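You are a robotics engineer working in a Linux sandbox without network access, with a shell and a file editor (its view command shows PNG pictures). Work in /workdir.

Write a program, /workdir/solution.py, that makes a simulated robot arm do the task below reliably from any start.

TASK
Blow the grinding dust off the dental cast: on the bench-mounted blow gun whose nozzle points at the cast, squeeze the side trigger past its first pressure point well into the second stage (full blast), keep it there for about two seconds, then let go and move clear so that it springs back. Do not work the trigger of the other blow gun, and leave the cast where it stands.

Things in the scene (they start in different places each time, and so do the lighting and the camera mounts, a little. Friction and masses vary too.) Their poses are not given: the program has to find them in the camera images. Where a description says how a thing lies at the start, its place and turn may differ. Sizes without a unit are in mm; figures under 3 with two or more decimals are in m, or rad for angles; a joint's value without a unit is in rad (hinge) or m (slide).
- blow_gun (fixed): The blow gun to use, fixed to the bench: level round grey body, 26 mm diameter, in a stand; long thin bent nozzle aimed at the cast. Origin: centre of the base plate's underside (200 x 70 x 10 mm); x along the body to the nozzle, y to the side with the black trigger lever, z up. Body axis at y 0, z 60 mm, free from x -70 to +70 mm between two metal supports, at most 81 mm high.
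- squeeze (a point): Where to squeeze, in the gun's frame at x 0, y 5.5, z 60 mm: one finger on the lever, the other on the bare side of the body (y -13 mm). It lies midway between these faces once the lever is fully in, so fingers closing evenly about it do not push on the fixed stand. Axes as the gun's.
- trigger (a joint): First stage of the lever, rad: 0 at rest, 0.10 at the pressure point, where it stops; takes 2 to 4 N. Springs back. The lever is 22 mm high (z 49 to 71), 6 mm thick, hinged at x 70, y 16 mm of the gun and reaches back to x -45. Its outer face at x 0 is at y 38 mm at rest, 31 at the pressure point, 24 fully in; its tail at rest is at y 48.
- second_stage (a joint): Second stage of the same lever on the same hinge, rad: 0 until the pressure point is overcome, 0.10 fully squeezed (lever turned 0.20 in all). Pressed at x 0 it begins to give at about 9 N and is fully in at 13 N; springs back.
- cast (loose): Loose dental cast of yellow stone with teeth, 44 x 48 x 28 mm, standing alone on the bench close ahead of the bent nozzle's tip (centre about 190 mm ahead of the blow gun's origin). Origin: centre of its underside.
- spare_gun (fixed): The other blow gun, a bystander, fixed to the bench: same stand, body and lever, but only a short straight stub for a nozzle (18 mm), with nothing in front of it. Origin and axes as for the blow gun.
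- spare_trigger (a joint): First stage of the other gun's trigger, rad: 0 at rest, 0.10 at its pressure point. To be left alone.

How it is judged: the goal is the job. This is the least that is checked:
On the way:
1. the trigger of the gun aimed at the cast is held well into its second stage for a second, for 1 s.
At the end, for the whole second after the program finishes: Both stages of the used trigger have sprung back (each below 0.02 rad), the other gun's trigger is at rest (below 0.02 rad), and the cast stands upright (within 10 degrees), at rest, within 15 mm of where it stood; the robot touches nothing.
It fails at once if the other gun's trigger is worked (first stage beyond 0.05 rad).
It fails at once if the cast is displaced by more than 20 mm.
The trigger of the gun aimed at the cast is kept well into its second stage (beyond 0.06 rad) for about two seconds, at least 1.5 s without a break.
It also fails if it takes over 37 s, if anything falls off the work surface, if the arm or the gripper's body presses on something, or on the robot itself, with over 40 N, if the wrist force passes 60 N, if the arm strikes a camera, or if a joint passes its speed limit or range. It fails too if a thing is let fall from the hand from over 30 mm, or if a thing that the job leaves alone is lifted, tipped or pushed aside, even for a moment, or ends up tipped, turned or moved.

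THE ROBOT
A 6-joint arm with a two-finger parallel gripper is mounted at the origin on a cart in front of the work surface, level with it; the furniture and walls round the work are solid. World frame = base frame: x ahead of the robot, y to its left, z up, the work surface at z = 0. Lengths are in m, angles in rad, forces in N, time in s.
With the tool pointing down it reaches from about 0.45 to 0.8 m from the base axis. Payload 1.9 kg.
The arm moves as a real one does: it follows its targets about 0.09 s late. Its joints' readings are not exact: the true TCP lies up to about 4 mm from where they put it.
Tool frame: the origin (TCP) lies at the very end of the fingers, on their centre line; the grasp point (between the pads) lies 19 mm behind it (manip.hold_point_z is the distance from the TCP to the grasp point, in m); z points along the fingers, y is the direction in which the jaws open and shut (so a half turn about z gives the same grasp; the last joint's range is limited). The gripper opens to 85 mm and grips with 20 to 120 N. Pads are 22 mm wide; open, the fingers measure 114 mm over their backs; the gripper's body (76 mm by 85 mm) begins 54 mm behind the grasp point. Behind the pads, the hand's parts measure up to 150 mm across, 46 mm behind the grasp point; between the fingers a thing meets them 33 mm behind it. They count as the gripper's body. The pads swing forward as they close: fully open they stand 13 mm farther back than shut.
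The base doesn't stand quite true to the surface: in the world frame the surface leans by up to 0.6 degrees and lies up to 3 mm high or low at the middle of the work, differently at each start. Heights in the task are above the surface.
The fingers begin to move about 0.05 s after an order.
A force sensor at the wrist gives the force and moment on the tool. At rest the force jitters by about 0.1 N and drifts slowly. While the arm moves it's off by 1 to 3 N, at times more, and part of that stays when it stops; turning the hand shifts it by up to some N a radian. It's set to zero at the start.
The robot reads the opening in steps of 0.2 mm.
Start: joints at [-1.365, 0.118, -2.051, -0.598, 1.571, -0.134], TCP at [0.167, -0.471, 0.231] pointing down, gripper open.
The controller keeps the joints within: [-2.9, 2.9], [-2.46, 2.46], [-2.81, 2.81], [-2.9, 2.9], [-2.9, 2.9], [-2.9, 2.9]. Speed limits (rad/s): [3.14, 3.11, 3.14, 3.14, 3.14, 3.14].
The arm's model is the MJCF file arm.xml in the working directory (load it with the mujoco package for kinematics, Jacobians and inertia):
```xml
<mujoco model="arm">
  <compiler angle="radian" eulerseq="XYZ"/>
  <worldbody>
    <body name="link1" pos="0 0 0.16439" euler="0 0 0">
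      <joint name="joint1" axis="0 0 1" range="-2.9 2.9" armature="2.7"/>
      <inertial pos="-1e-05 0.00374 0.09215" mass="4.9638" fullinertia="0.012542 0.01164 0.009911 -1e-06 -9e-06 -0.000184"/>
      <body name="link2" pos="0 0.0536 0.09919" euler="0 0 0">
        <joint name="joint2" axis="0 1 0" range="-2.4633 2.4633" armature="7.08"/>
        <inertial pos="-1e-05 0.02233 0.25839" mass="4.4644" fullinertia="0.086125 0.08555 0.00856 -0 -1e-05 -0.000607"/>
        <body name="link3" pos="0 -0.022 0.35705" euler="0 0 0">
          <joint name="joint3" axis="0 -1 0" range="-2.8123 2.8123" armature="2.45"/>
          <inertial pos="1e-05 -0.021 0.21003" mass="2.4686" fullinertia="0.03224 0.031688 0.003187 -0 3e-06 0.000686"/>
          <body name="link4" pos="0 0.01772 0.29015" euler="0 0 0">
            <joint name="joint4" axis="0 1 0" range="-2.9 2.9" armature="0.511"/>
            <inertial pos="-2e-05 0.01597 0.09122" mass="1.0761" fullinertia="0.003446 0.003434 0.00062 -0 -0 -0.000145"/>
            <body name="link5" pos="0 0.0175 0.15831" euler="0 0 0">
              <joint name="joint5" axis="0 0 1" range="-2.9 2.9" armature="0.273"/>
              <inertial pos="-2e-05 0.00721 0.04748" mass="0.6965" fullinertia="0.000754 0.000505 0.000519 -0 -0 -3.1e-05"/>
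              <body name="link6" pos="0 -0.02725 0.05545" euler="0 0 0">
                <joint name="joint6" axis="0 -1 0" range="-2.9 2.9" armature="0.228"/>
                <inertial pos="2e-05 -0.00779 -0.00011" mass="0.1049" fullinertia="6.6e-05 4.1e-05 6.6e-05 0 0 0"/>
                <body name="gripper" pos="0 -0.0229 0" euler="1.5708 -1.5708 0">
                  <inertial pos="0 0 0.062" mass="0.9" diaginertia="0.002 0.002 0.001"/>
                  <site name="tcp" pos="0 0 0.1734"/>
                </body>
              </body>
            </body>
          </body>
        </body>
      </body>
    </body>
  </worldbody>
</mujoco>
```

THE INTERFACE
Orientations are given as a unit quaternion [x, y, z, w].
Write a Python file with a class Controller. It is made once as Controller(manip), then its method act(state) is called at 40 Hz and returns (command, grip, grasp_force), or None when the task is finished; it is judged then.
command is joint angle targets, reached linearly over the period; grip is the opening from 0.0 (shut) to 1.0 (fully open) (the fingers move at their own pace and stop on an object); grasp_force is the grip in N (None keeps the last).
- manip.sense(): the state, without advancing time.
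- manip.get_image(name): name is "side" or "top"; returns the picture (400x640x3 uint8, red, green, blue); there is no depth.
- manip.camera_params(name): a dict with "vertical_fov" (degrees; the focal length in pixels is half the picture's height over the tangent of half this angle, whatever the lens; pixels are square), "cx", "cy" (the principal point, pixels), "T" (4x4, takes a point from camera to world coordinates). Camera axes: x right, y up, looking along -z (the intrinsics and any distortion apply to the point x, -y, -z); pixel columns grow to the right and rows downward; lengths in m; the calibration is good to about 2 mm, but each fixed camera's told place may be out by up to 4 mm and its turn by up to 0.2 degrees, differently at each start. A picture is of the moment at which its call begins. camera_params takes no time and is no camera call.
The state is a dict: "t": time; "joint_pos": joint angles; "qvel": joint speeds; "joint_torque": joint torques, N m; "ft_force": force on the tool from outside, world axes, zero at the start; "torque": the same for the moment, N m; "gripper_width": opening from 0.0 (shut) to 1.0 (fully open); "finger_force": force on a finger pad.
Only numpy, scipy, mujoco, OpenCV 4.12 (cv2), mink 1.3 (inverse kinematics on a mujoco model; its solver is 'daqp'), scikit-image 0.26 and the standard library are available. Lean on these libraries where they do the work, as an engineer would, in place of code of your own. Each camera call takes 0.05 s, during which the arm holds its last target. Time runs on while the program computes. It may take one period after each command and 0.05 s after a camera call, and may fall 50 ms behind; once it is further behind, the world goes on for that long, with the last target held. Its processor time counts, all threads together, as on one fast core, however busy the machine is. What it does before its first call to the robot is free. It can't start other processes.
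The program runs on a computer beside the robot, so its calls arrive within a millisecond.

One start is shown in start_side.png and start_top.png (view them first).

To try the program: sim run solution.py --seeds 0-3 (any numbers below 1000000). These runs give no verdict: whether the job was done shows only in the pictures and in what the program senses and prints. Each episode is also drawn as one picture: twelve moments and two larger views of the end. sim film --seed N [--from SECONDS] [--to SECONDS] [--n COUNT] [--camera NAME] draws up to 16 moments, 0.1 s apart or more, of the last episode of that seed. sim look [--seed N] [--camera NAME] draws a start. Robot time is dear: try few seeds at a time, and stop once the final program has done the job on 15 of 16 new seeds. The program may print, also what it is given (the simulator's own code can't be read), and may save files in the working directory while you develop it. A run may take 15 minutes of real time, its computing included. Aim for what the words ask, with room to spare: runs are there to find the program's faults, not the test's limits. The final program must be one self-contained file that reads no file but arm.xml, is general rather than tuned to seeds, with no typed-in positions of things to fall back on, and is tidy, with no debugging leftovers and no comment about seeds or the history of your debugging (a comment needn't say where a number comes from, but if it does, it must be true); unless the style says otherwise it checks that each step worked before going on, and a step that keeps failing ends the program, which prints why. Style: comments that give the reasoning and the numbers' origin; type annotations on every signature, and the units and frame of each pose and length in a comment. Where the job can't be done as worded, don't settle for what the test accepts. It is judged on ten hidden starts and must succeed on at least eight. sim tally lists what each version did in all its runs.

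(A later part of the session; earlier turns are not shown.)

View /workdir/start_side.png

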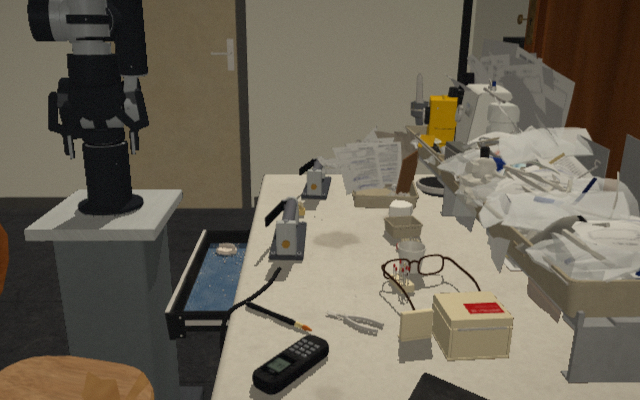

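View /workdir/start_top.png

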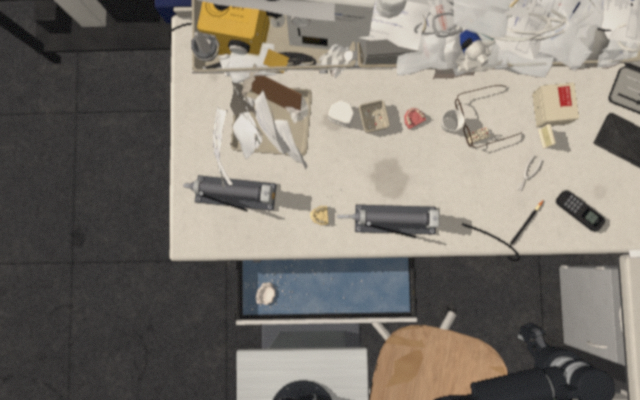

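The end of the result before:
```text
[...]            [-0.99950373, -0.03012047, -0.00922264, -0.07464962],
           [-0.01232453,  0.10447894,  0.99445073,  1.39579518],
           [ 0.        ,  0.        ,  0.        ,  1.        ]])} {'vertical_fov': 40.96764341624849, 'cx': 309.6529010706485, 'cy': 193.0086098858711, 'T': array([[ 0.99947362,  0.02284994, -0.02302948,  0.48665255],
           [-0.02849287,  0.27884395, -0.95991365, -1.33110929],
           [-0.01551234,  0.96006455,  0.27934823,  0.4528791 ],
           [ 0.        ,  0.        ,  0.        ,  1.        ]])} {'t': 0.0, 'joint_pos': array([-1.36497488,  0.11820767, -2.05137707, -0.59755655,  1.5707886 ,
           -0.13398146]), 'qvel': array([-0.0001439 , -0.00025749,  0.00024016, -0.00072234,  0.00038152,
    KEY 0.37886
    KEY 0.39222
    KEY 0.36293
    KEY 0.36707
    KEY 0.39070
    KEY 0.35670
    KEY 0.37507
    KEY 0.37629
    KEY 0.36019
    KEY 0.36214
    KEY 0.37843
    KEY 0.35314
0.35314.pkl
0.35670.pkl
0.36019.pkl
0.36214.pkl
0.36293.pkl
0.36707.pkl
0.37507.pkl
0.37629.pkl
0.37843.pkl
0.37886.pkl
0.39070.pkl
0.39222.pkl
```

```bash
cd /workdir; i=0; for k in $(grep KEY grab.log | awk '{print $2}'); do mv data/$k.pkl data/s$i.pkl; i=$((i+1)); done
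cat > rect.py <<'E'
import numpy as np,cv2,pickle
def proj(c,P):
    T=c['T'];q=(P-T[:3,3])@T[:3,:3];f=200/np.tan(np.radians(c['vertical_fov'])/2)
    return np.stack([c['cx']+f*q[...,0]/-q[...,2],c['cy']+f*q[...,1]/q[...,2]],-1)
if __name__=='__main__':
  out=[]
  for s in range(12):
    ims,c=pickle.load(open(f'data/s{s}.pkl','rb'))['top']
    im=np.mean(ims,0).astype(np.float32)
    Y,X=np.meshgrid(np.arange(.42,-.53,-.001),np.arange(.68,.36,-.001))
    uv=proj(c,np.stack([X,Y,0*X+.01],-1)).astype(np.float32)
    out.append(cv2.remap(im,uv[...,0],uv[...,1],cv2.INTER_CUBIC)[...,::-1])
  cv2.imwrite('m.png',np.vstack([np.hstack(out[i:i+2]) for i in range(0,12,2)]))
E
python rect.py
```

View /workdir/m.png

```text
[ WARN:0@0.285] global loadsave.cpp:1063 imwrite_ Unsupported depth image for selected encoder is fallbacked to CV_8U.
```

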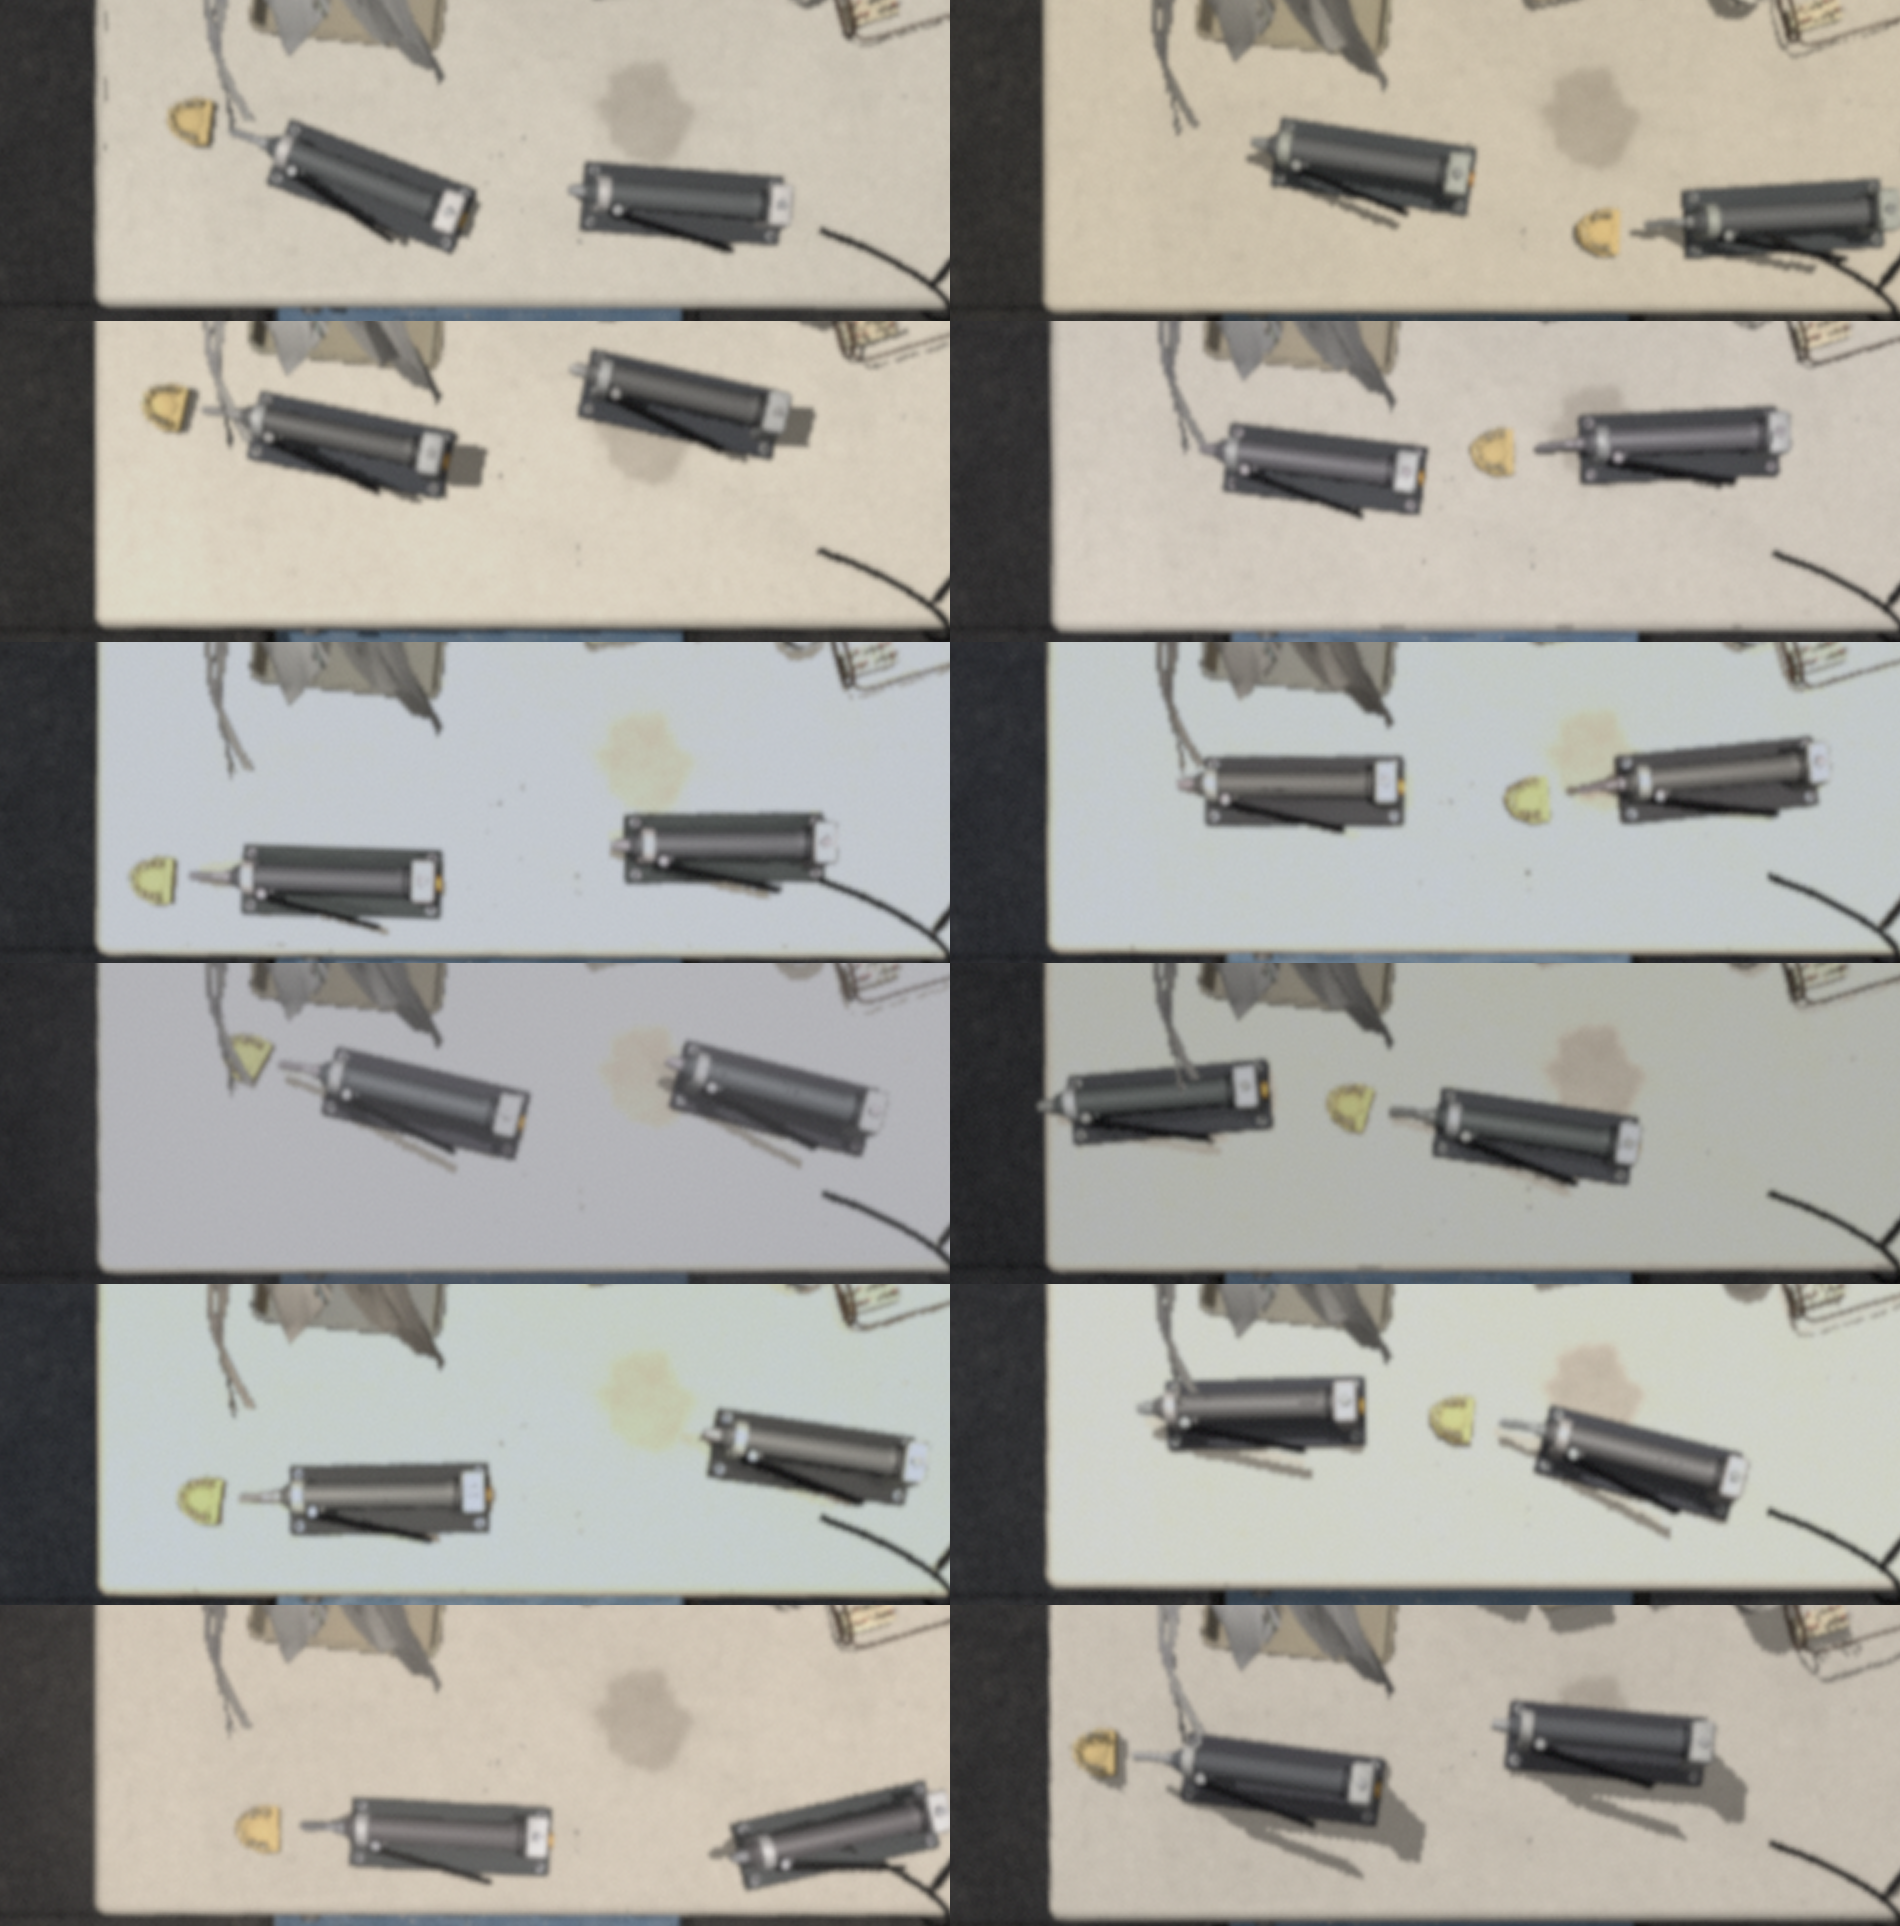

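```bash
cd /workdir; cat > z.py <<'E'
from rect import *
out=[]
for s,(x,y) in [(4,(.44,.078)),(8,(.465,.03)),(4,(.473,-.305))]:
    d=pickle.load(open(f'data/s{s}.pkl','rb'))
    ims,c=d['top'];im=np.mean(ims,0).astype(np.float32)
    Y,X=np.meshgrid(y+np.arange(.22,-.13,-.00033),x+np.arange(.07,-.07,-.00033))
    uv=proj(c,np.stack([X,Y,0*X+.073],-1)).astype(np.float32)
    a=cv2.remap(im,uv[...,0],uv[...,1],cv2.INTER_CUBIC)
    ims,c=d['side'];u,v=proj(c,np.array([x,y,.04])).astype(int)
    b=cv2.resize(np.mean(ims,0)[v-45:v+45,u-45:u+45],(a.shape[0],)*2,interpolation=cv2.INTER_CUBIC)
    out.append(np.hstack([a,b])[...,::-1])
cv2.imwrite('m.png',np.clip(np.vstack(out),0,255).astype(np.uint8))
E
python z.py
```

View /workdir/m.png

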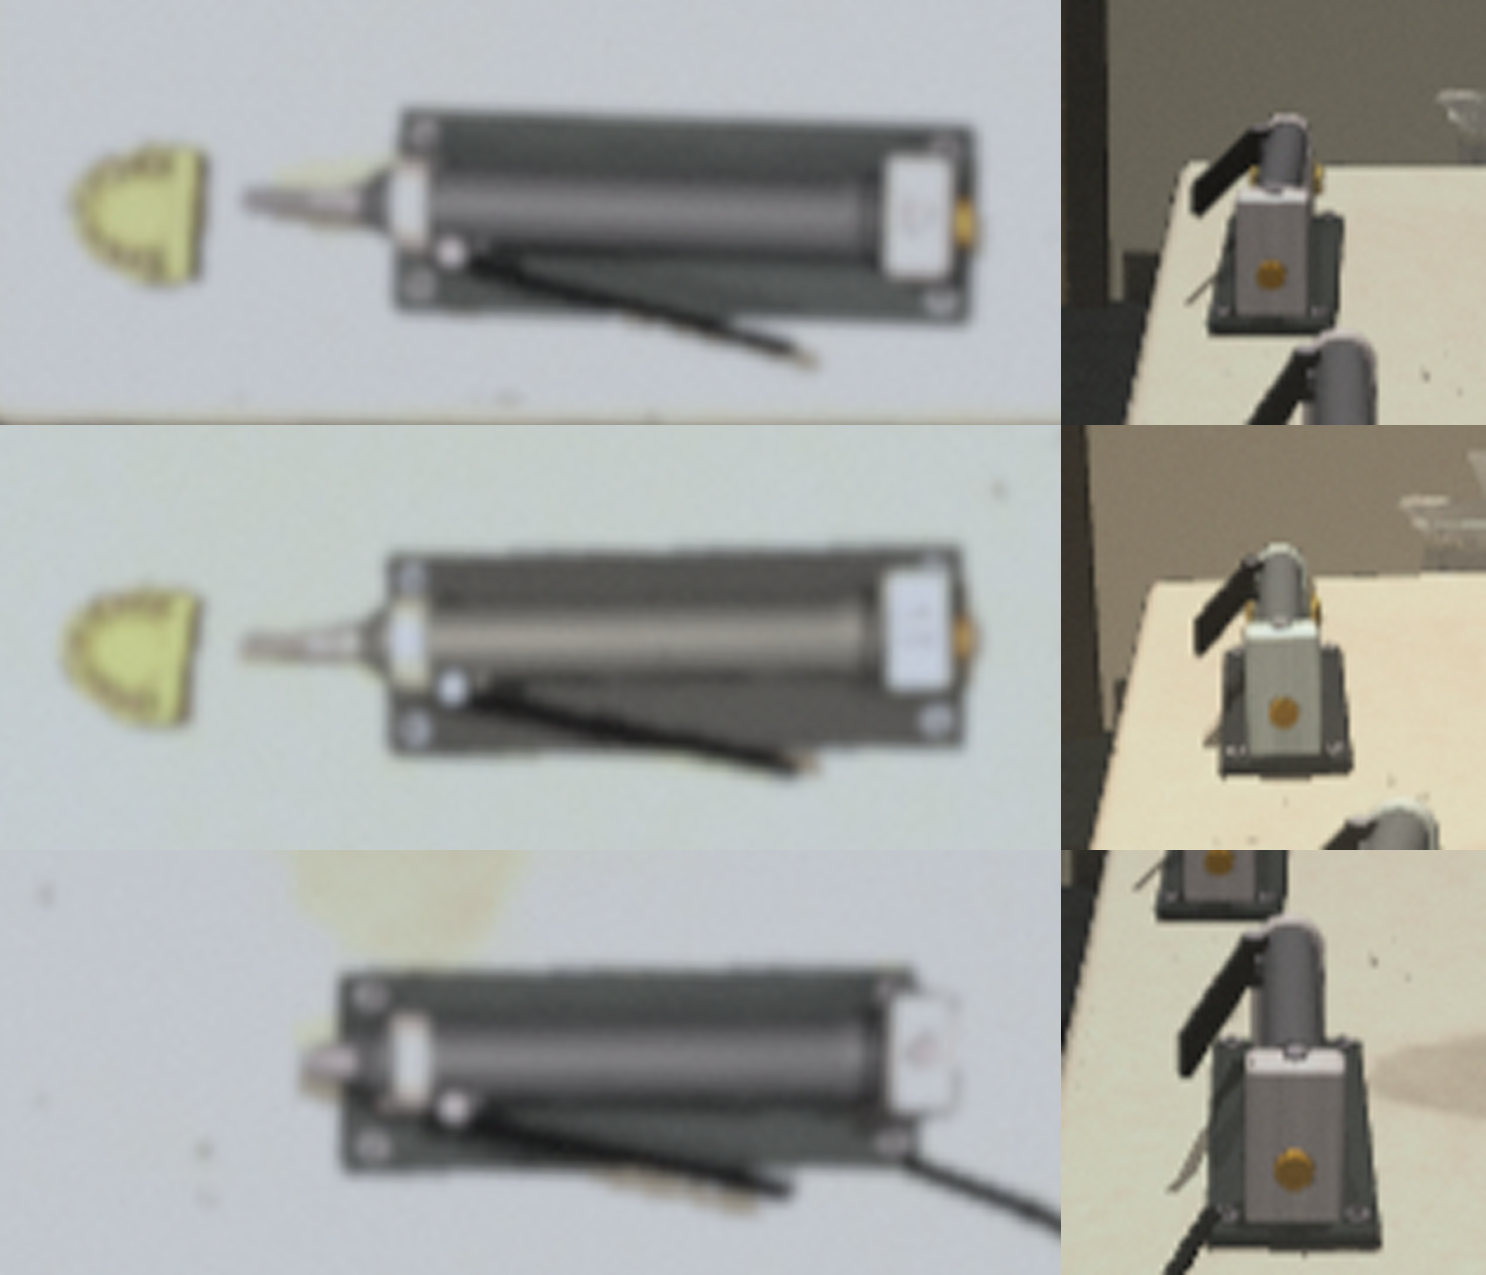

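```bash
cd /workdir; cat > solution.py <<'E'
"""Blow the dust off the dental cast with the bench-mounted blow gun aimed at it.

The top camera finds both guns by fitting a shape model; the one with the yellow
cast ahead of it is used. The hand comes down astride its body and lever, squeezes
while yielding sideways to the fixed stand, holds, lets go and returns to its start.

Lengths are in m, angles in rad, forces in N and times in s. Frames:
  world: the robot's base; x ahead, y left, z up, bench at z = 0.
  gun:   centre of the plate's underside; x to the nozzle, y to the lever, z up.
  tool:  at the finger tips; z along the fingers, y along the jaws' travel.
"""
from __future__ import annotations

import itertools
from typing import Any, Generator, NamedTuple, Optional

import cv2
import mink
import mujoco
import numpy as np
from scipy.optimize import minimize
from scipy.spatial.transform import Rotation

Command = tuple[np.ndarray, float, float]  # joint targets (rad), opening (0 to 1), grip (N)
Steps = Generator[Command, None, None]
Span = tuple[float, float]

PERIOD = 1 / 40  # s
JAW_OPEN = 0.085  # m
PAD_HALF_WIDTH = 0.011  # m

# The gun, from the task's description: m, gun frame.
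PLATE_LENGTH, PLATE_WIDTH, PLATE_TOP = 0.200, 0.070, 0.010
BODY_RADIUS, BODY_Z = 0.013, 0.060
HINGE_X = 0.070
SQUEEZE_Y = 0.0055
LEVER_REST_Y, LEVER_IN_Y = 0.038, 0.024  # outer face at x = 0
CAST_CENTRE = np.array([0.190, 0.0, 0.020])  # z: roughly its visible upper surface

# Where the grasp point goes: m, gun frame.
ENTRY_Y = (LEVER_REST_Y - BODY_RADIUS) / 2  # leaves each open finger 17 mm of room
GRASP_Z = BODY_Z - 0.004  # half-open pads stand a little farther back than shut ones
HOVER_Z = 0.170  # finger tips 70 mm above the highest part of a gun

# Jaw openings, m. The pad's rear edge bears on the slanting lever, 81 mm from the
# hinge, where the lever's face stands about 1 mm farther out than at x = 0.
LEVER_ARM = HINGE_X + PAD_HALF_WIDTH
WIDTH_FULLY_IN = LEVER_IN_Y + BODY_RADIUS + 0.001
WIDTH_FULL_BLAST = WIDTH_FULLY_IN + 0.025 * LEVER_ARM  # second stage beyond 0.075 rad
WIDTH_MISSED = WIDTH_FULLY_IN - 0.005  # any narrower, and the lever is not in the jaws
WIDTH_NEAR = 0.064  # 10 mm wider than the gun at rest; the jaws close slowly from here

GRIP_FORCE = 25.0  # N; about twice the 13 N that the lever needs
SQUEEZE_SPEED = 0.010  # m/s of opening; slow, so that the arm has time to centre itself
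JAW_SPEED = 0.060  # m/s of opening, at other times
BLAST_TIME = 2.0  # s
YIELD_GAIN = 0.0004  # m/s per N; low, as the stand is stiff and the arm is 0.09 s late
YIELD_DEADBAND = 3.0  # N; the wrist sensor's error in motion
YIELD_RANGE = 0.012  # m; the camera's and the arm's stated errors added up
BUMP_FORCE = 12.0  # N; well above the sensor's error, so it means contact
ABORT_FORCE = 40.0  # N; two thirds of the wrist's limit
JOINT_SPEED = 1.0  # rad/s at the peak; a third of the joints' limit
TOOL_SPEED = 0.080  # m/s at the peak, near the gun
SETTLE_TIME = 0.3  # s; three times the arm's lag
ATTEMPTS = 3

# Vision.
SEARCH_X, SEARCH_Y = (0.25, 0.85), (-0.75, 0.75)  # m, world: the arm's reach, with a margin
SEARCH_CELL = 0.004  # m
SUPERSAMPLE = 4
IMAGE_BLUR = 1.0  # pixels; the top camera's pictures are soft
MIN_GUN_MATCH = 0.75  # correlation of the picture with the gun's model
MIN_CAST_YELLOW = 0.12  # see yellowness(); the cast's lead over the bench round it
MAX_CAST_SHIFT = 0.005  # m; two pixels


class StepFailed(Exception):
    """A step's check did not pass; the message says why."""


class Gun(NamedTuple):
    """A gun's pose in the world frame: its origin (m) and its turn about z (rad)."""

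    x: float
    y: float
    yaw: float

    def axes(self) -> np.ndarray:
        """The gun's axes in the world frame, as columns."""
        return Rotation.from_rotvec([0.0, 0.0, self.yaw]).as_matrix()

    def to_world(self, points: np.ndarray) -> np.ndarray:
        """Take points (m) from the gun frame to the world frame."""
        return points @ self.axes().T + [self.x, self.y, 0.0]


class View:
    """One picture from the top camera, with its calibration."""

    def __init__(self, manip: Any) -> None:
        self.rgb = manip.get_image("top").astype(np.float32)
        self.grey = self.rgb.mean(axis=2)
        self.params = manip.camera_params("top")
        self.focal = self.rgb.shape[0] / 2 / np.tan(np.radians(self.params["vertical_fov"]) / 2)

    def project(self, points: np.ndarray) -> np.ndarray:
        """Pixels (column, row) of points (m, world frame)."""
        pose = np.asarray(self.params["T"])
        local = (points - pose[:3, 3]) @ pose[:3, :3] * [1, -1, -1]
        return self.focal * local[..., :2] / local[..., 2:] + [self.params["cx"], self.params["cy"]]

    def colours(self, grid: np.ndarray) -> np.ndarray:
        """The colours seen at a grid of points (m, world frame); black outside the picture."""
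        return cv2.remap(self.rgb, self.project(grid).astype(np.float32), None, cv2.INTER_LINEAR)


def level_grid(x: Span, y: Span, z: float, cell: float) -> np.ndarray:
    """A level grid of points (m, the caller's frame); x grows with the column, y with the row."""
    xs, ys = np.meshgrid(np.arange(*x, cell), np.arange(*y, cell))
    return np.dstack([xs, ys, np.full_like(xs, z)])


def box(x: Span, y: Span, z: Span) -> np.ndarray:
    """The corners (m, gun frame) of a box whose spans are given in mm."""
    return np.array(list(itertools.product(x, y, z))) / 1000


# The gun as convex parts in painting order: corners (m, gun frame) and brightness as a
# share of the bench's. Plate, body and lever follow the task's description; the metal
# parts' sizes and all brightnesses are estimates from the camera's pictures.
GUN_PARTS = [
    (box((-100, 100), (-35, 35), (0, 10)), 0.35),  # plate
    (box((-96, -74), (-20, 20), (10, 78)), 0.40),  # rear support's sides
    (box((-74, 100), (-11, 11), (60, 66)), 0.50),  # body's lit upper side
    (np.vstack([box((70, 70), (13, 19), (49, 71)),
                box((-45, -45), (43, 49), (49, 71))]), 0.12),  # lever at rest
    (box((-96, -74), (-20, 20), (78, 78)), 0.95),  # rear support's top
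    (box((78, 90), (-15, 15), (68, 76)), 0.90),  # front support
    (box((66, 74), (12, 20), (74, 74)), 0.90),  # hinge pin
]


def plate_candidates(view: View, count: int) -> list[Gun]:
    """Rough poses (yaw up to a half turn) of plate-sized dark patches with bright bench all round."""
    grid = level_grid(SEARCH_X, SEARCH_Y, PLATE_TOP, SEARCH_CELL)
    bench = view.colours(grid).mean(axis=2)
    rim = 0.020  # m of bench looked at round the plate
    reach = int((PLATE_LENGTH / 2 + 2 * rim) / SEARCH_CELL)
    dy, dx = np.mgrid[-reach:reach + 1, -reach:reach + 1] * SEARCH_CELL
    yaws = np.radians(np.arange(0, 180, 6))
    contrasts = []
    for yaw in yaws:
        along = dx * np.cos(yaw) + dy * np.sin(yaw)
        across = dy * np.cos(yaw) - dx * np.sin(yaw)
        outside = np.maximum(abs(along) - PLATE_LENGTH / 2, abs(across) - PLATE_WIDTH / 2)
        ring = (outside > 0) & (outside < rim)
        plate, left, right = (
            cv2.filter2D(bench, -1, (mask / mask.sum()).astype(np.float32))
            for mask in (outside <= 0, ring & (across > 0), ring & (across < 0)))
        # The darker side counts, or the floor beside the bench's edge would pass for a plate.
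        contrasts.append(np.minimum(left, right) - plate)
    contrast, best_yaw = np.max(contrasts, axis=0), yaws[np.argmax(contrasts, axis=0)]
    found = []
    for _ in range(count):
        peak = np.unravel_index(contrast.argmax(), contrast.shape)
        found.append(Gun(*grid[peak][:2], best_yaw[peak]))
        contrast[np.linalg.norm(grid - grid[peak], axis=2) < PLATE_LENGTH / 2] = -np.inf
    return found


def fit_gun(view: View, rough: Gun) -> tuple[Gun, float]:
    """Refine a rough pose by drawing the model over the picture; also returns their correlation."""
    outline = view.project(rough.to_world(box((-125, 125), (-60, 60), (0, 80))))
    outline = cv2.convexHull(np.clip(outline, 0, np.array(view.grey.shape[::-1]) - 1).astype(np.int32))
    left, top, width, height = cv2.boundingRect(outline)
    window = cv2.fillConvexPoly(np.zeros((height, width), np.uint8), outline - np.int32([left, top]), 1) > 0
    seen = view.grey[top:top + height, left:left + width][window]

    def mismatch(pose: np.ndarray) -> float:
        """Minus the correlation, for a pose laid out as in Gun."""
        drawn = np.ones((height * SUPERSAMPLE, width * SUPERSAMPLE), np.float32)
        for corners, brightness in GUN_PARTS:
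            pixels = view.project(Gun(*pose).to_world(corners)) - [left, top]
            fine = np.rint((pixels + 0.5) * SUPERSAMPLE - 0.5).astype(np.int32)
            cv2.fillConvexPoly(drawn, cv2.convexHull(fine), brightness)
        drawn = cv2.resize(drawn, (width, height), interpolation=cv2.INTER_AREA)
        drawn = cv2.GaussianBlur(drawn, (0, 0), IMAGE_BLUR)
        return -cv2.matchTemplate(drawn[window], seen, cv2.TM_CCOEFF_NORMED).item()

    # The lever and the unequal supports tell the two ends apart, so both headings are tried.
    simplex = np.vstack([np.zeros(3), np.diag([0.005, 0.005, 0.05])])
    fits = [minimize(mismatch, start, method="Nelder-Mead",
                     options={"initial_simplex": start + simplex, "xatol": 5e-4, "maxfev": 100})
            for start in (np.array(rough), np.array(rough) + [0.0, 0.0, np.pi])]
    best = min(fits, key=lambda fit: fit.fun)
    return Gun(*best.x), -best.fun


def yellowness(rgb: np.ndarray) -> np.ndarray:
    """How far blue falls short of both red and green, as a share of the brightest channel."""
    return (rgb[..., :2].min(axis=-1) - rgb[..., 2]) / (rgb.max(axis=-1) + 10)


def cast_ahead(view: View, gun: Gun) -> tuple[float, np.ndarray]:
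    """The yellowest cast-sized spot before a gun: its lead over the bench and its centre (m, world)."""
    offsets = level_grid((-0.050, 0.051), (-0.050, 0.051), 0.0, 0.002)
    radius = np.linalg.norm(offsets, axis=2)
    grid = gun.to_world(CAST_CENTRE + offsets)
    yellow = yellowness(view.colours(grid))
    # The bench is sampled just outside the cast's outline, so a wide stain cancels itself.
    lead = cv2.blur(yellow, (13, 13)) - np.median(yellow[(radius > 0.035) & (radius < 0.050)])
    peak = float(lead[radius < 0.020].max())
    spot = (radius < 0.035) & (lead >= peak - abs(peak) / 2)
    return peak, grid[spot].mean(axis=0)


def find_target(view: View) -> tuple[Gun, np.ndarray]:
    """The gun that is aimed at the cast, and the cast's centre (m, world frame)."""
    # Two candidates more than there are guns, in case clutter looks like a plate.
    fits = [fit_gun(view, rough) for rough in plate_candidates(view, 4)]
    fits = sorted(fits, key=lambda fit: -fit[1])[:2]
    guns = [(*cast_ahead(view, gun), gun) for gun, match in fits if match > MIN_GUN_MATCH]
    if not guns:
        raise StepFailed("no blow gun is in sight")
    (yellow, cast, gun), *others = sorted(guns, key=lambda entry: -entry[0])
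    if yellow < MIN_CAST_YELLOW:
        raise StepFailed("no gun has the cast in front of it")
    if others and others[0][0] > 0.75 * yellow:
        raise StepFailed("both guns seem to have a cast in front of them")
    return gun, cast


def smooth_ramp(distance: float, peak_speed: float) -> np.ndarray:
    """Minimum-jerk shares of a move (m or rad), one per period; it peaks at 1.875 times its mean speed."""
    count = int(np.ceil(max(1.875 * distance / peak_speed, 0.4) / PERIOD))
    phase = np.arange(1, count + 1) / count
    return phase ** 3 * (10 - 15 * phase + 6 * phase ** 2)


class Controller:
    """Runs the job as a generator that yields one command per period."""

    def __init__(self, manip: Any) -> None:
        cv2.setNumThreads(1)
        model = mujoco.MjModel.from_xml_path("arm.xml")
        self.arm = mink.Configuration(model)
        self.limits = [mink.ConfigurationLimit(model)]
        self.tool_task = mink.FrameTask("tcp", "site", position_cost=1.0, orientation_cost=0.3, lm_damping=0.1)
        self.manip = manip
        self.state = manip.sense()
        self.joints = np.array(self.state["joint_pos"])  # rad, as last commanded
        self.opening = JAW_OPEN  # m, as last commanded
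        self.point = np.array([0.0, ENTRY_Y, HOVER_Z])  # grasp point's target: m, gun frame
        self.steps = self.job()

    def act(self, state: dict[str, Any]) -> Optional[Command]:
        self.state = state
        try:
            return next(self.steps, None)
        except StepFailed as failure:
            print(f"Stopped: {failure}.")
            return None

    # The job

    def job(self) -> Steps:
        home = self.joints.copy()
        for attempt in range(1, ATTEMPTS + 1):
            try:
                gun, cast = find_target(View(self.manip))
                yield from self.work_trigger(gun)
                break
            except StepFailed as failure:
                print(f"Attempt {attempt}: {failure}.")
                yield from self.move_joints(home)
        else:
            raise StepFailed(f"all {ATTEMPTS} attempts failed")
        # Back at its start the arm touches nothing and leaves the camera's view free.
        yield from self.move_joints(home)
        yellow, cast_now = cast_ahead(View(self.manip), gun)
        if yellow < MIN_CAST_YELLOW or np.linalg.norm(cast_now - cast) > MAX_CAST_SHIFT:
            raise StepFailed("the cast is no longer where it stood")
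        print("Done: the trigger was held at full blast and let go; the cast stands where it stood.")

    def work_trigger(self, gun: Gun) -> Steps:
        """One try at the gun. Whether or not it works, it ends with the hand open above the gun."""
        self.point = np.array([0.0, ENTRY_Y, HOVER_Z])
        yield from self.move_joints(self.joints_for(gun, self.point))
        try:
            yield from self.move_straight(gun, np.array([0.0, ENTRY_Y, GRASP_Z]), BUMP_FORCE)
            free_force = self.force()
            yield from self.move_straight(gun, np.array([0.0, SQUEEZE_Y, GRASP_Z]), BUMP_FORCE)
            yield from self.squeeze(gun, free_force)
            yield from self.hold_blast(gun, free_force)
        except StepFailed:
            yield from self.let_go(gun)
            raise
        yield from self.let_go(gun)

    def squeeze(self, gun: Gun, free_force: np.ndarray) -> Steps:
        """Close the jaws until their opening shows the lever to be deep in its second stage."""
        yield from self.move_jaws(WIDTH_NEAR)
        deadline = self.state["t"] + WIDTH_NEAR / SQUEEZE_SPEED
        while self.width() > WIDTH_FULL_BLAST:
            if self.state["t"] > deadline:
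                raise StepFailed(f"the jaws stalled at {self.width() * 1000:.1f} mm, short of full blast")
            yield self.press(gun, free_force)

    def hold_blast(self, gun: Gun, free_force: np.ndarray) -> Steps:
        """Keep pressing until the lever has stayed in for BLAST_TIME without a break."""
        since = self.state["t"]
        deadline = since + 2 * BLAST_TIME
        while self.state["t"] - since < BLAST_TIME:
            yield self.press(gun, free_force)
            if self.width() < WIDTH_MISSED:
                raise StepFailed(f"the jaws closed to {self.width() * 1000:.1f} mm, so they missed the lever")
            if self.width() > WIDTH_FULL_BLAST:
                since = self.state["t"]
            if self.state["t"] > deadline:
                raise StepFailed("the lever did not stay in")

    def press(self, gun: Gun, free_force: np.ndarray) -> Command:
        """One period of closing, giving way along the jaws so that they centre on the fixed gun.

        free_force is the wrist's reading before contact (N, world axes).
        """
        load = self.force() - free_force
        if np.linalg.norm(load) > ABORT_FORCE:
            raise StepFailed(f"the hand pushed on the stand with {np.linalg.norm(load):.0f} N")
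        sideways = load @ gun.axes()[:, 1]
        excess = sideways - np.clip(sideways, -YIELD_DEADBAND, YIELD_DEADBAND)
        self.point[1] = np.clip(self.point[1] + YIELD_GAIN * excess * PERIOD,
                                SQUEEZE_Y - YIELD_RANGE, SQUEEZE_Y + YIELD_RANGE)
        self.joints = self.joints_for(gun, self.point)
        self.opening = max(self.opening - SQUEEZE_SPEED * PERIOD, 0.0)
        return self.command()

    def let_go(self, gun: Gun) -> Steps:
        """Open the jaws, so that the lever follows the finger out, and rise clear of the gun."""
        yield from self.move_jaws(JAW_OPEN)
        yield from self.settle()
        if self.width() < WIDTH_NEAR:
            raise StepFailed("the jaws did not open")
        yield from self.move_straight(gun, np.array([0.0, self.point[1], HOVER_Z]), ABORT_FORCE)

    # Motion

    def move_joints(self, goal: np.ndarray) -> Steps:
        """Move through free space to joint angles (rad) and check that the arm got there."""
        start = self.joints
        for share in smooth_ramp(abs(goal - start).max(), JOINT_SPEED):
            self.joints = start + share * (goal - start)
            yield self.command()
        yield from self.settle()
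        if abs(self.state["joint_pos"] - goal).max() > 0.02:
            raise StepFailed("the arm did not reach its joint targets")

    def move_straight(self, gun: Gun, goal: np.ndarray, max_force: float) -> Steps:
        """Move the grasp point to goal (m, gun frame), unless the wrist's load changes by max_force (N)."""
        start, start_force = self.point, self.force()
        for share in smooth_ramp(np.linalg.norm(goal - start), TOOL_SPEED):
            if np.linalg.norm(self.force() - start_force) > max_force:
                raise StepFailed("the hand met something on its way")
            self.point = start + share * (goal - start)
            self.joints = self.joints_for(gun, self.point)
            yield self.command()
        yield from self.settle()

    def move_jaws(self, goal: float) -> Steps:
        """Ramp the jaws from their present opening to goal (m)."""
        count = int(abs(goal - self.width()) / JAW_SPEED / PERIOD) + 2
        for opening in np.linspace(self.width(), goal, count):
            self.opening = opening
            yield self.command()

    def settle(self) -> Steps:
        for _ in range(round(SETTLE_TIME / PERIOD)):
            yield self.command()

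    def joints_for(self, gun: Gun, point: np.ndarray) -> np.ndarray:
        """Joint angles (rad) for the grasp point at point (m, gun frame), fingers down, jaws across the gun."""
        tips = gun.to_world(point) - [0.0, 0.0, abs(self.manip.hold_point_z)]  # m, world frame
        down, jaw_axis = np.array([0.0, 0.0, -1.0]), gun.axes()[:, 1]
        # Of the two equal grasps, take the one that keeps the last joint nearer mid-range.
        self.arm.update(np.r_[np.arctan2(gun.y, gun.x), self.joints[1:5], 0.0])
        if self.arm.get_transform_frame_to_world("tcp", "site").as_matrix()[:3, 1] @ jaw_axis < 0:
            jaw_axis = -jaw_axis
        turn = mink.SO3.from_matrix(np.column_stack([np.cross(jaw_axis, down), jaw_axis, down]))
        self.tool_task.set_target(mink.SE3.from_rotation_and_translation(turn, tips))
        self.arm.update(self.joints)
        for _ in range(200):
            if np.linalg.norm(self.tool_task.compute_error(self.arm)) < 1e-6:
                return self.arm.q.copy()
            step = mink.solve_ik(self.arm, [self.tool_task], 1.0, "daqp", damping=1e-6, limits=self.limits)
            self.arm.integrate_inplace(step, 1.0)
        raise StepFailed("the gun is out of the arm's reach")

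    # Readings and orders

    def force(self) -> np.ndarray:
        """The force on the tool (N, world axes)."""
        return np.array(self.state["ft_force"])

    def width(self) -> float:
        """The jaws' measured opening (m)."""
        return self.state["gripper_width"] * JAW_OPEN

    def command(self) -> Command:
        return self.joints, float(min(self.opening / JAW_OPEN, 1.0)), GRIP_FORCE
E
cat > off.py <<'E'
import pickle,time,sys,glob,numpy as np,cv2,solution as S
np.set_printoptions(precision=3,suppress=True)
class M:
    hold_point_z=.0187
    def __init__(s,f): s.d=pickle.load(open(f,'rb'))
    def get_image(s,n): return s.d[n][0][0]
    def camera_params(s,n): return s.d[n][1]
    def sense(s): return dict(joint_pos=[-1.365,.118,-2.051,-.598,1.571,-.134])
if __name__=='__main__':
  out=[]
  for f in sorted(glob.glob(sys.argv[1]),key=lambda f:(len(f),f)):
    m=M(f);v=S.View(m);print(f)
    for r in S.plate_candidates(v,4):
        g,c=S.fit_gun(v,r);print('   ',np.array(g),'match %.3f yellow %.3f'%(c,S.cast_ahead(v,g)[0]))
    t=time.process_time();g,c=S.find_target(v);t=time.process_time()-t
    C=S.Controller(m);C.joints=C.joints_for(g,C.point)
    print('  t %.2f'%t,(c-[g.x,g.y,0])@g.axes(),C.joints,C.joints_for(g,np.array([0,0.0125,.056])))
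    gr=S.level_grid((-.13,.23),(-.07,.07),.01,.0006)[:233,:600];a=v.colours(g.to_world(gr))[...,::-1].astype(np.uint8).copy()
    p=lambda x,y:(round((x+.13)/.0006),round((y+.07)/.0006))
    cv2.rectangle(a,p(-.1,-.035),p(.1,.035),(0,0,255));out.append(a)
  cv2.imwrite('m.png',np.vstack([np.hstack(out[i:i+3]) for i in range(0,len(out)//3*3,3)]))
E
python off.py 'data/s*.pkl'
```

View /workdir/m.png

```text
data/s0.pkl
    [ 0.477 -0.262  1.493] match 0.980 yellow 0.001
    [0.494 0.049 1.209] match 0.969 yellow 0.173
    [ 0.441 -0.711  0.5  ] match 0.720 yellow 0.012
    [0.773 0.069 4.587] match 0.636 yellow -0.002
  t 8.83 [0.188 0.003 0.02 ] [-0.028  0.267 -2.238 -0.933  1.571 -1.237] [-0.028  0.655 -2.316 -1.4    1.571 -1.237]
data/s1.pkl
    [ 0.514 -0.002  1.417] match 0.950 yellow 0.000
    [ 0.461 -0.413  1.629] match 0.904 yellow 0.155
    [0.765 0.075 4.641] match 0.638 yellow 0.000
    [ 0.486 -0.684  0.86 ] match 0.654 yellow 0.002
  t 8.88 [0.185 0.003 0.02 ] [-0.855  0.529 -1.788 -0.746  1.571  0.658] [-0.855  0.789 -1.849 -1.068  1.571  0.658]
data/s2.pkl
    [0.556 0.069 1.362] match 0.911 yellow 0.172
    [ 0.597 -0.262  1.35 ] match 0.936 yellow 0.000
    [0.774 0.075 4.587] match 0.638 yellow -0.002
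    [ 0.484 -0.697  0.784] match 0.660 yellow 0.001
  t 8.75 [0.186 0.001 0.02 ] [ 0.008  0.399 -2.021 -0.849  1.571 -1.354] [ 0.008  0.711 -2.088 -1.228  1.571 -1.354]
data/s3.pkl
    [0.533 0.046 1.451] match 0.973 yellow 0.001
    [ 0.556 -0.308  1.618] match 0.964 yellow 0.178
    [ 0.479 -0.702  0.762] match 0.658 yellow 0.001
    [0.768 0.068 4.607] match 0.626 yellow -0.001
  t 8.07 [ 0.184 -0.     0.02 ] [-0.624  0.56  -1.731 -0.72   1.571  0.9  ] [-0.624  0.81  -1.791 -1.031  1.571  0.9  ]
data/s4.pkl
    [ 0.474 -0.305  1.577] match 0.960 yellow 0.005
    [0.441 0.079 1.55 ] match 0.976 yellow 0.281
    [ 0.433 -0.71   0.491] match 0.717 yellow 0.021
    [0.763 0.069 4.611] match 0.645 yellow -0.003
  t 8.67 [0.184 0.003 0.02 ] [ 0.029  0.156 -2.397 -0.983  1.571 -1.52 ] [ 0.029  0.635 -2.49  -1.555  1.571 -1.52 ]
data/s5.pkl
    [ 0.542 -0.347  1.671] match 0.965 yellow 0.274
    [0.532 0.067 1.58 ] match 0.961 yellow -0.000
    [0.767 0.071 4.654] match 0.655 yellow 0.002
    [ 0.438 -0.706  0.495] match 0.728 yellow 0.033
  t 8.86 [0.189 0.002 0.02 ] [-0.687  0.579 -1.695 -0.703  1.571  0.783] [-0.687  0.824 -1.755 -1.008  1.571  0.783]
data/s6.pkl
    [ 0.546 -0.354  1.326] match 0.970 yellow 0.044
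    [ 0.541 -0.005  1.342] match 0.965 yellow 0.214
    [ 0.443 -0.715  0.516] match 0.755 yellow 0.019
    [0.77  0.071 4.572] match 0.640 yellow -0.002
  t 9.90 [ 0.179 -0.006  0.02 ] [-0.13   0.358 -2.091 -0.878  1.571 -1.472] [-0.13   0.69  -2.161 -1.281  1.571 -1.472]
data/s7.pkl
    [ 0.507 -0.165  1.417] match 0.969 yellow 0.241
    [0.541 0.201 1.664] match 0.761 yellow 0.002
    [0.771 0.071 4.607] match 0.658 yellow -0.007
    [ 0.482 -0.695  0.747] match 0.672 yellow 0.015
  t 10.27 [ 0.186 -0.     0.02 ] [-0.447  0.342 -2.116 -0.888  1.571  1.278] [-0.447  0.683 -2.188 -1.3    1.571  1.278]
data/s8.pkl
    [ 0.508 -0.39   1.433] match 0.966 yellow 0.109
    [0.466 0.031 1.588] match 0.974 yellow 0.295
    [ 0.477 -0.7    0.744] match 0.675 yellow 0.037
    [0.767 0.068 4.581] match 0.645 yellow -0.027
  t 9.80 [ 0.185 -0.002  0.02 ] [-0.08   0.199 -2.338 -0.966  1.571 -1.669] [-0.08   0.639 -2.425 -1.493  1.571 -1.669]
data/s9.pkl
    [ 0.502 -0.269  1.321] match 0.949 yellow 0.240
    [0.551 0.105 1.605] match 0.929 yellow 0.023
    [ 0.482 -0.695  0.726] match 0.674 yellow 0.015
    [0.773 0.073 4.615] match 0.655 yellow -0.006
  t 8.41 [0.19  0.005 0.02 ] [-0.617  0.417 -1.989 -0.835  1.571  1.204] [-0.617  0.721 -2.055 -1.205  1.571  1.204]
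data/s10.pkl
    [ 0.45  -0.416  1.792] match 0.876 yellow 0.001
    [ 0.449 -0.03   1.52 ] match 0.975 yellow 0.154
    [ 0.476 -0.696  0.717] match 0.666 yellow 0.001
    [0.77  0.073 4.607] match 0.633 yellow -0.002
  t 9.61 [0.187 0.003 0.02 ] [-0.221  0.161 -2.391 -0.981  1.571  1.401] [-0.221  0.635 -2.484 -1.548  1.571  1.401]
data/s11.pkl
    [ 0.54  -0.237  1.476] match 0.905 yellow 0.002
    [0.505 0.088 1.434] match 0.911 yellow 0.176
    [ 0.47  -0.703  0.767] match 0.676 yellow 0.001
    [0.764 0.073 4.607] match 0.646 yellow -0.000
  t 10.38 [ 0.184 -0.002  0.02 ] [ 0.046  0.299 -2.187 -0.915  1.571 -1.387] [ 0.046  0.666 -2.262 -1.357  1.571 -1.387]
```

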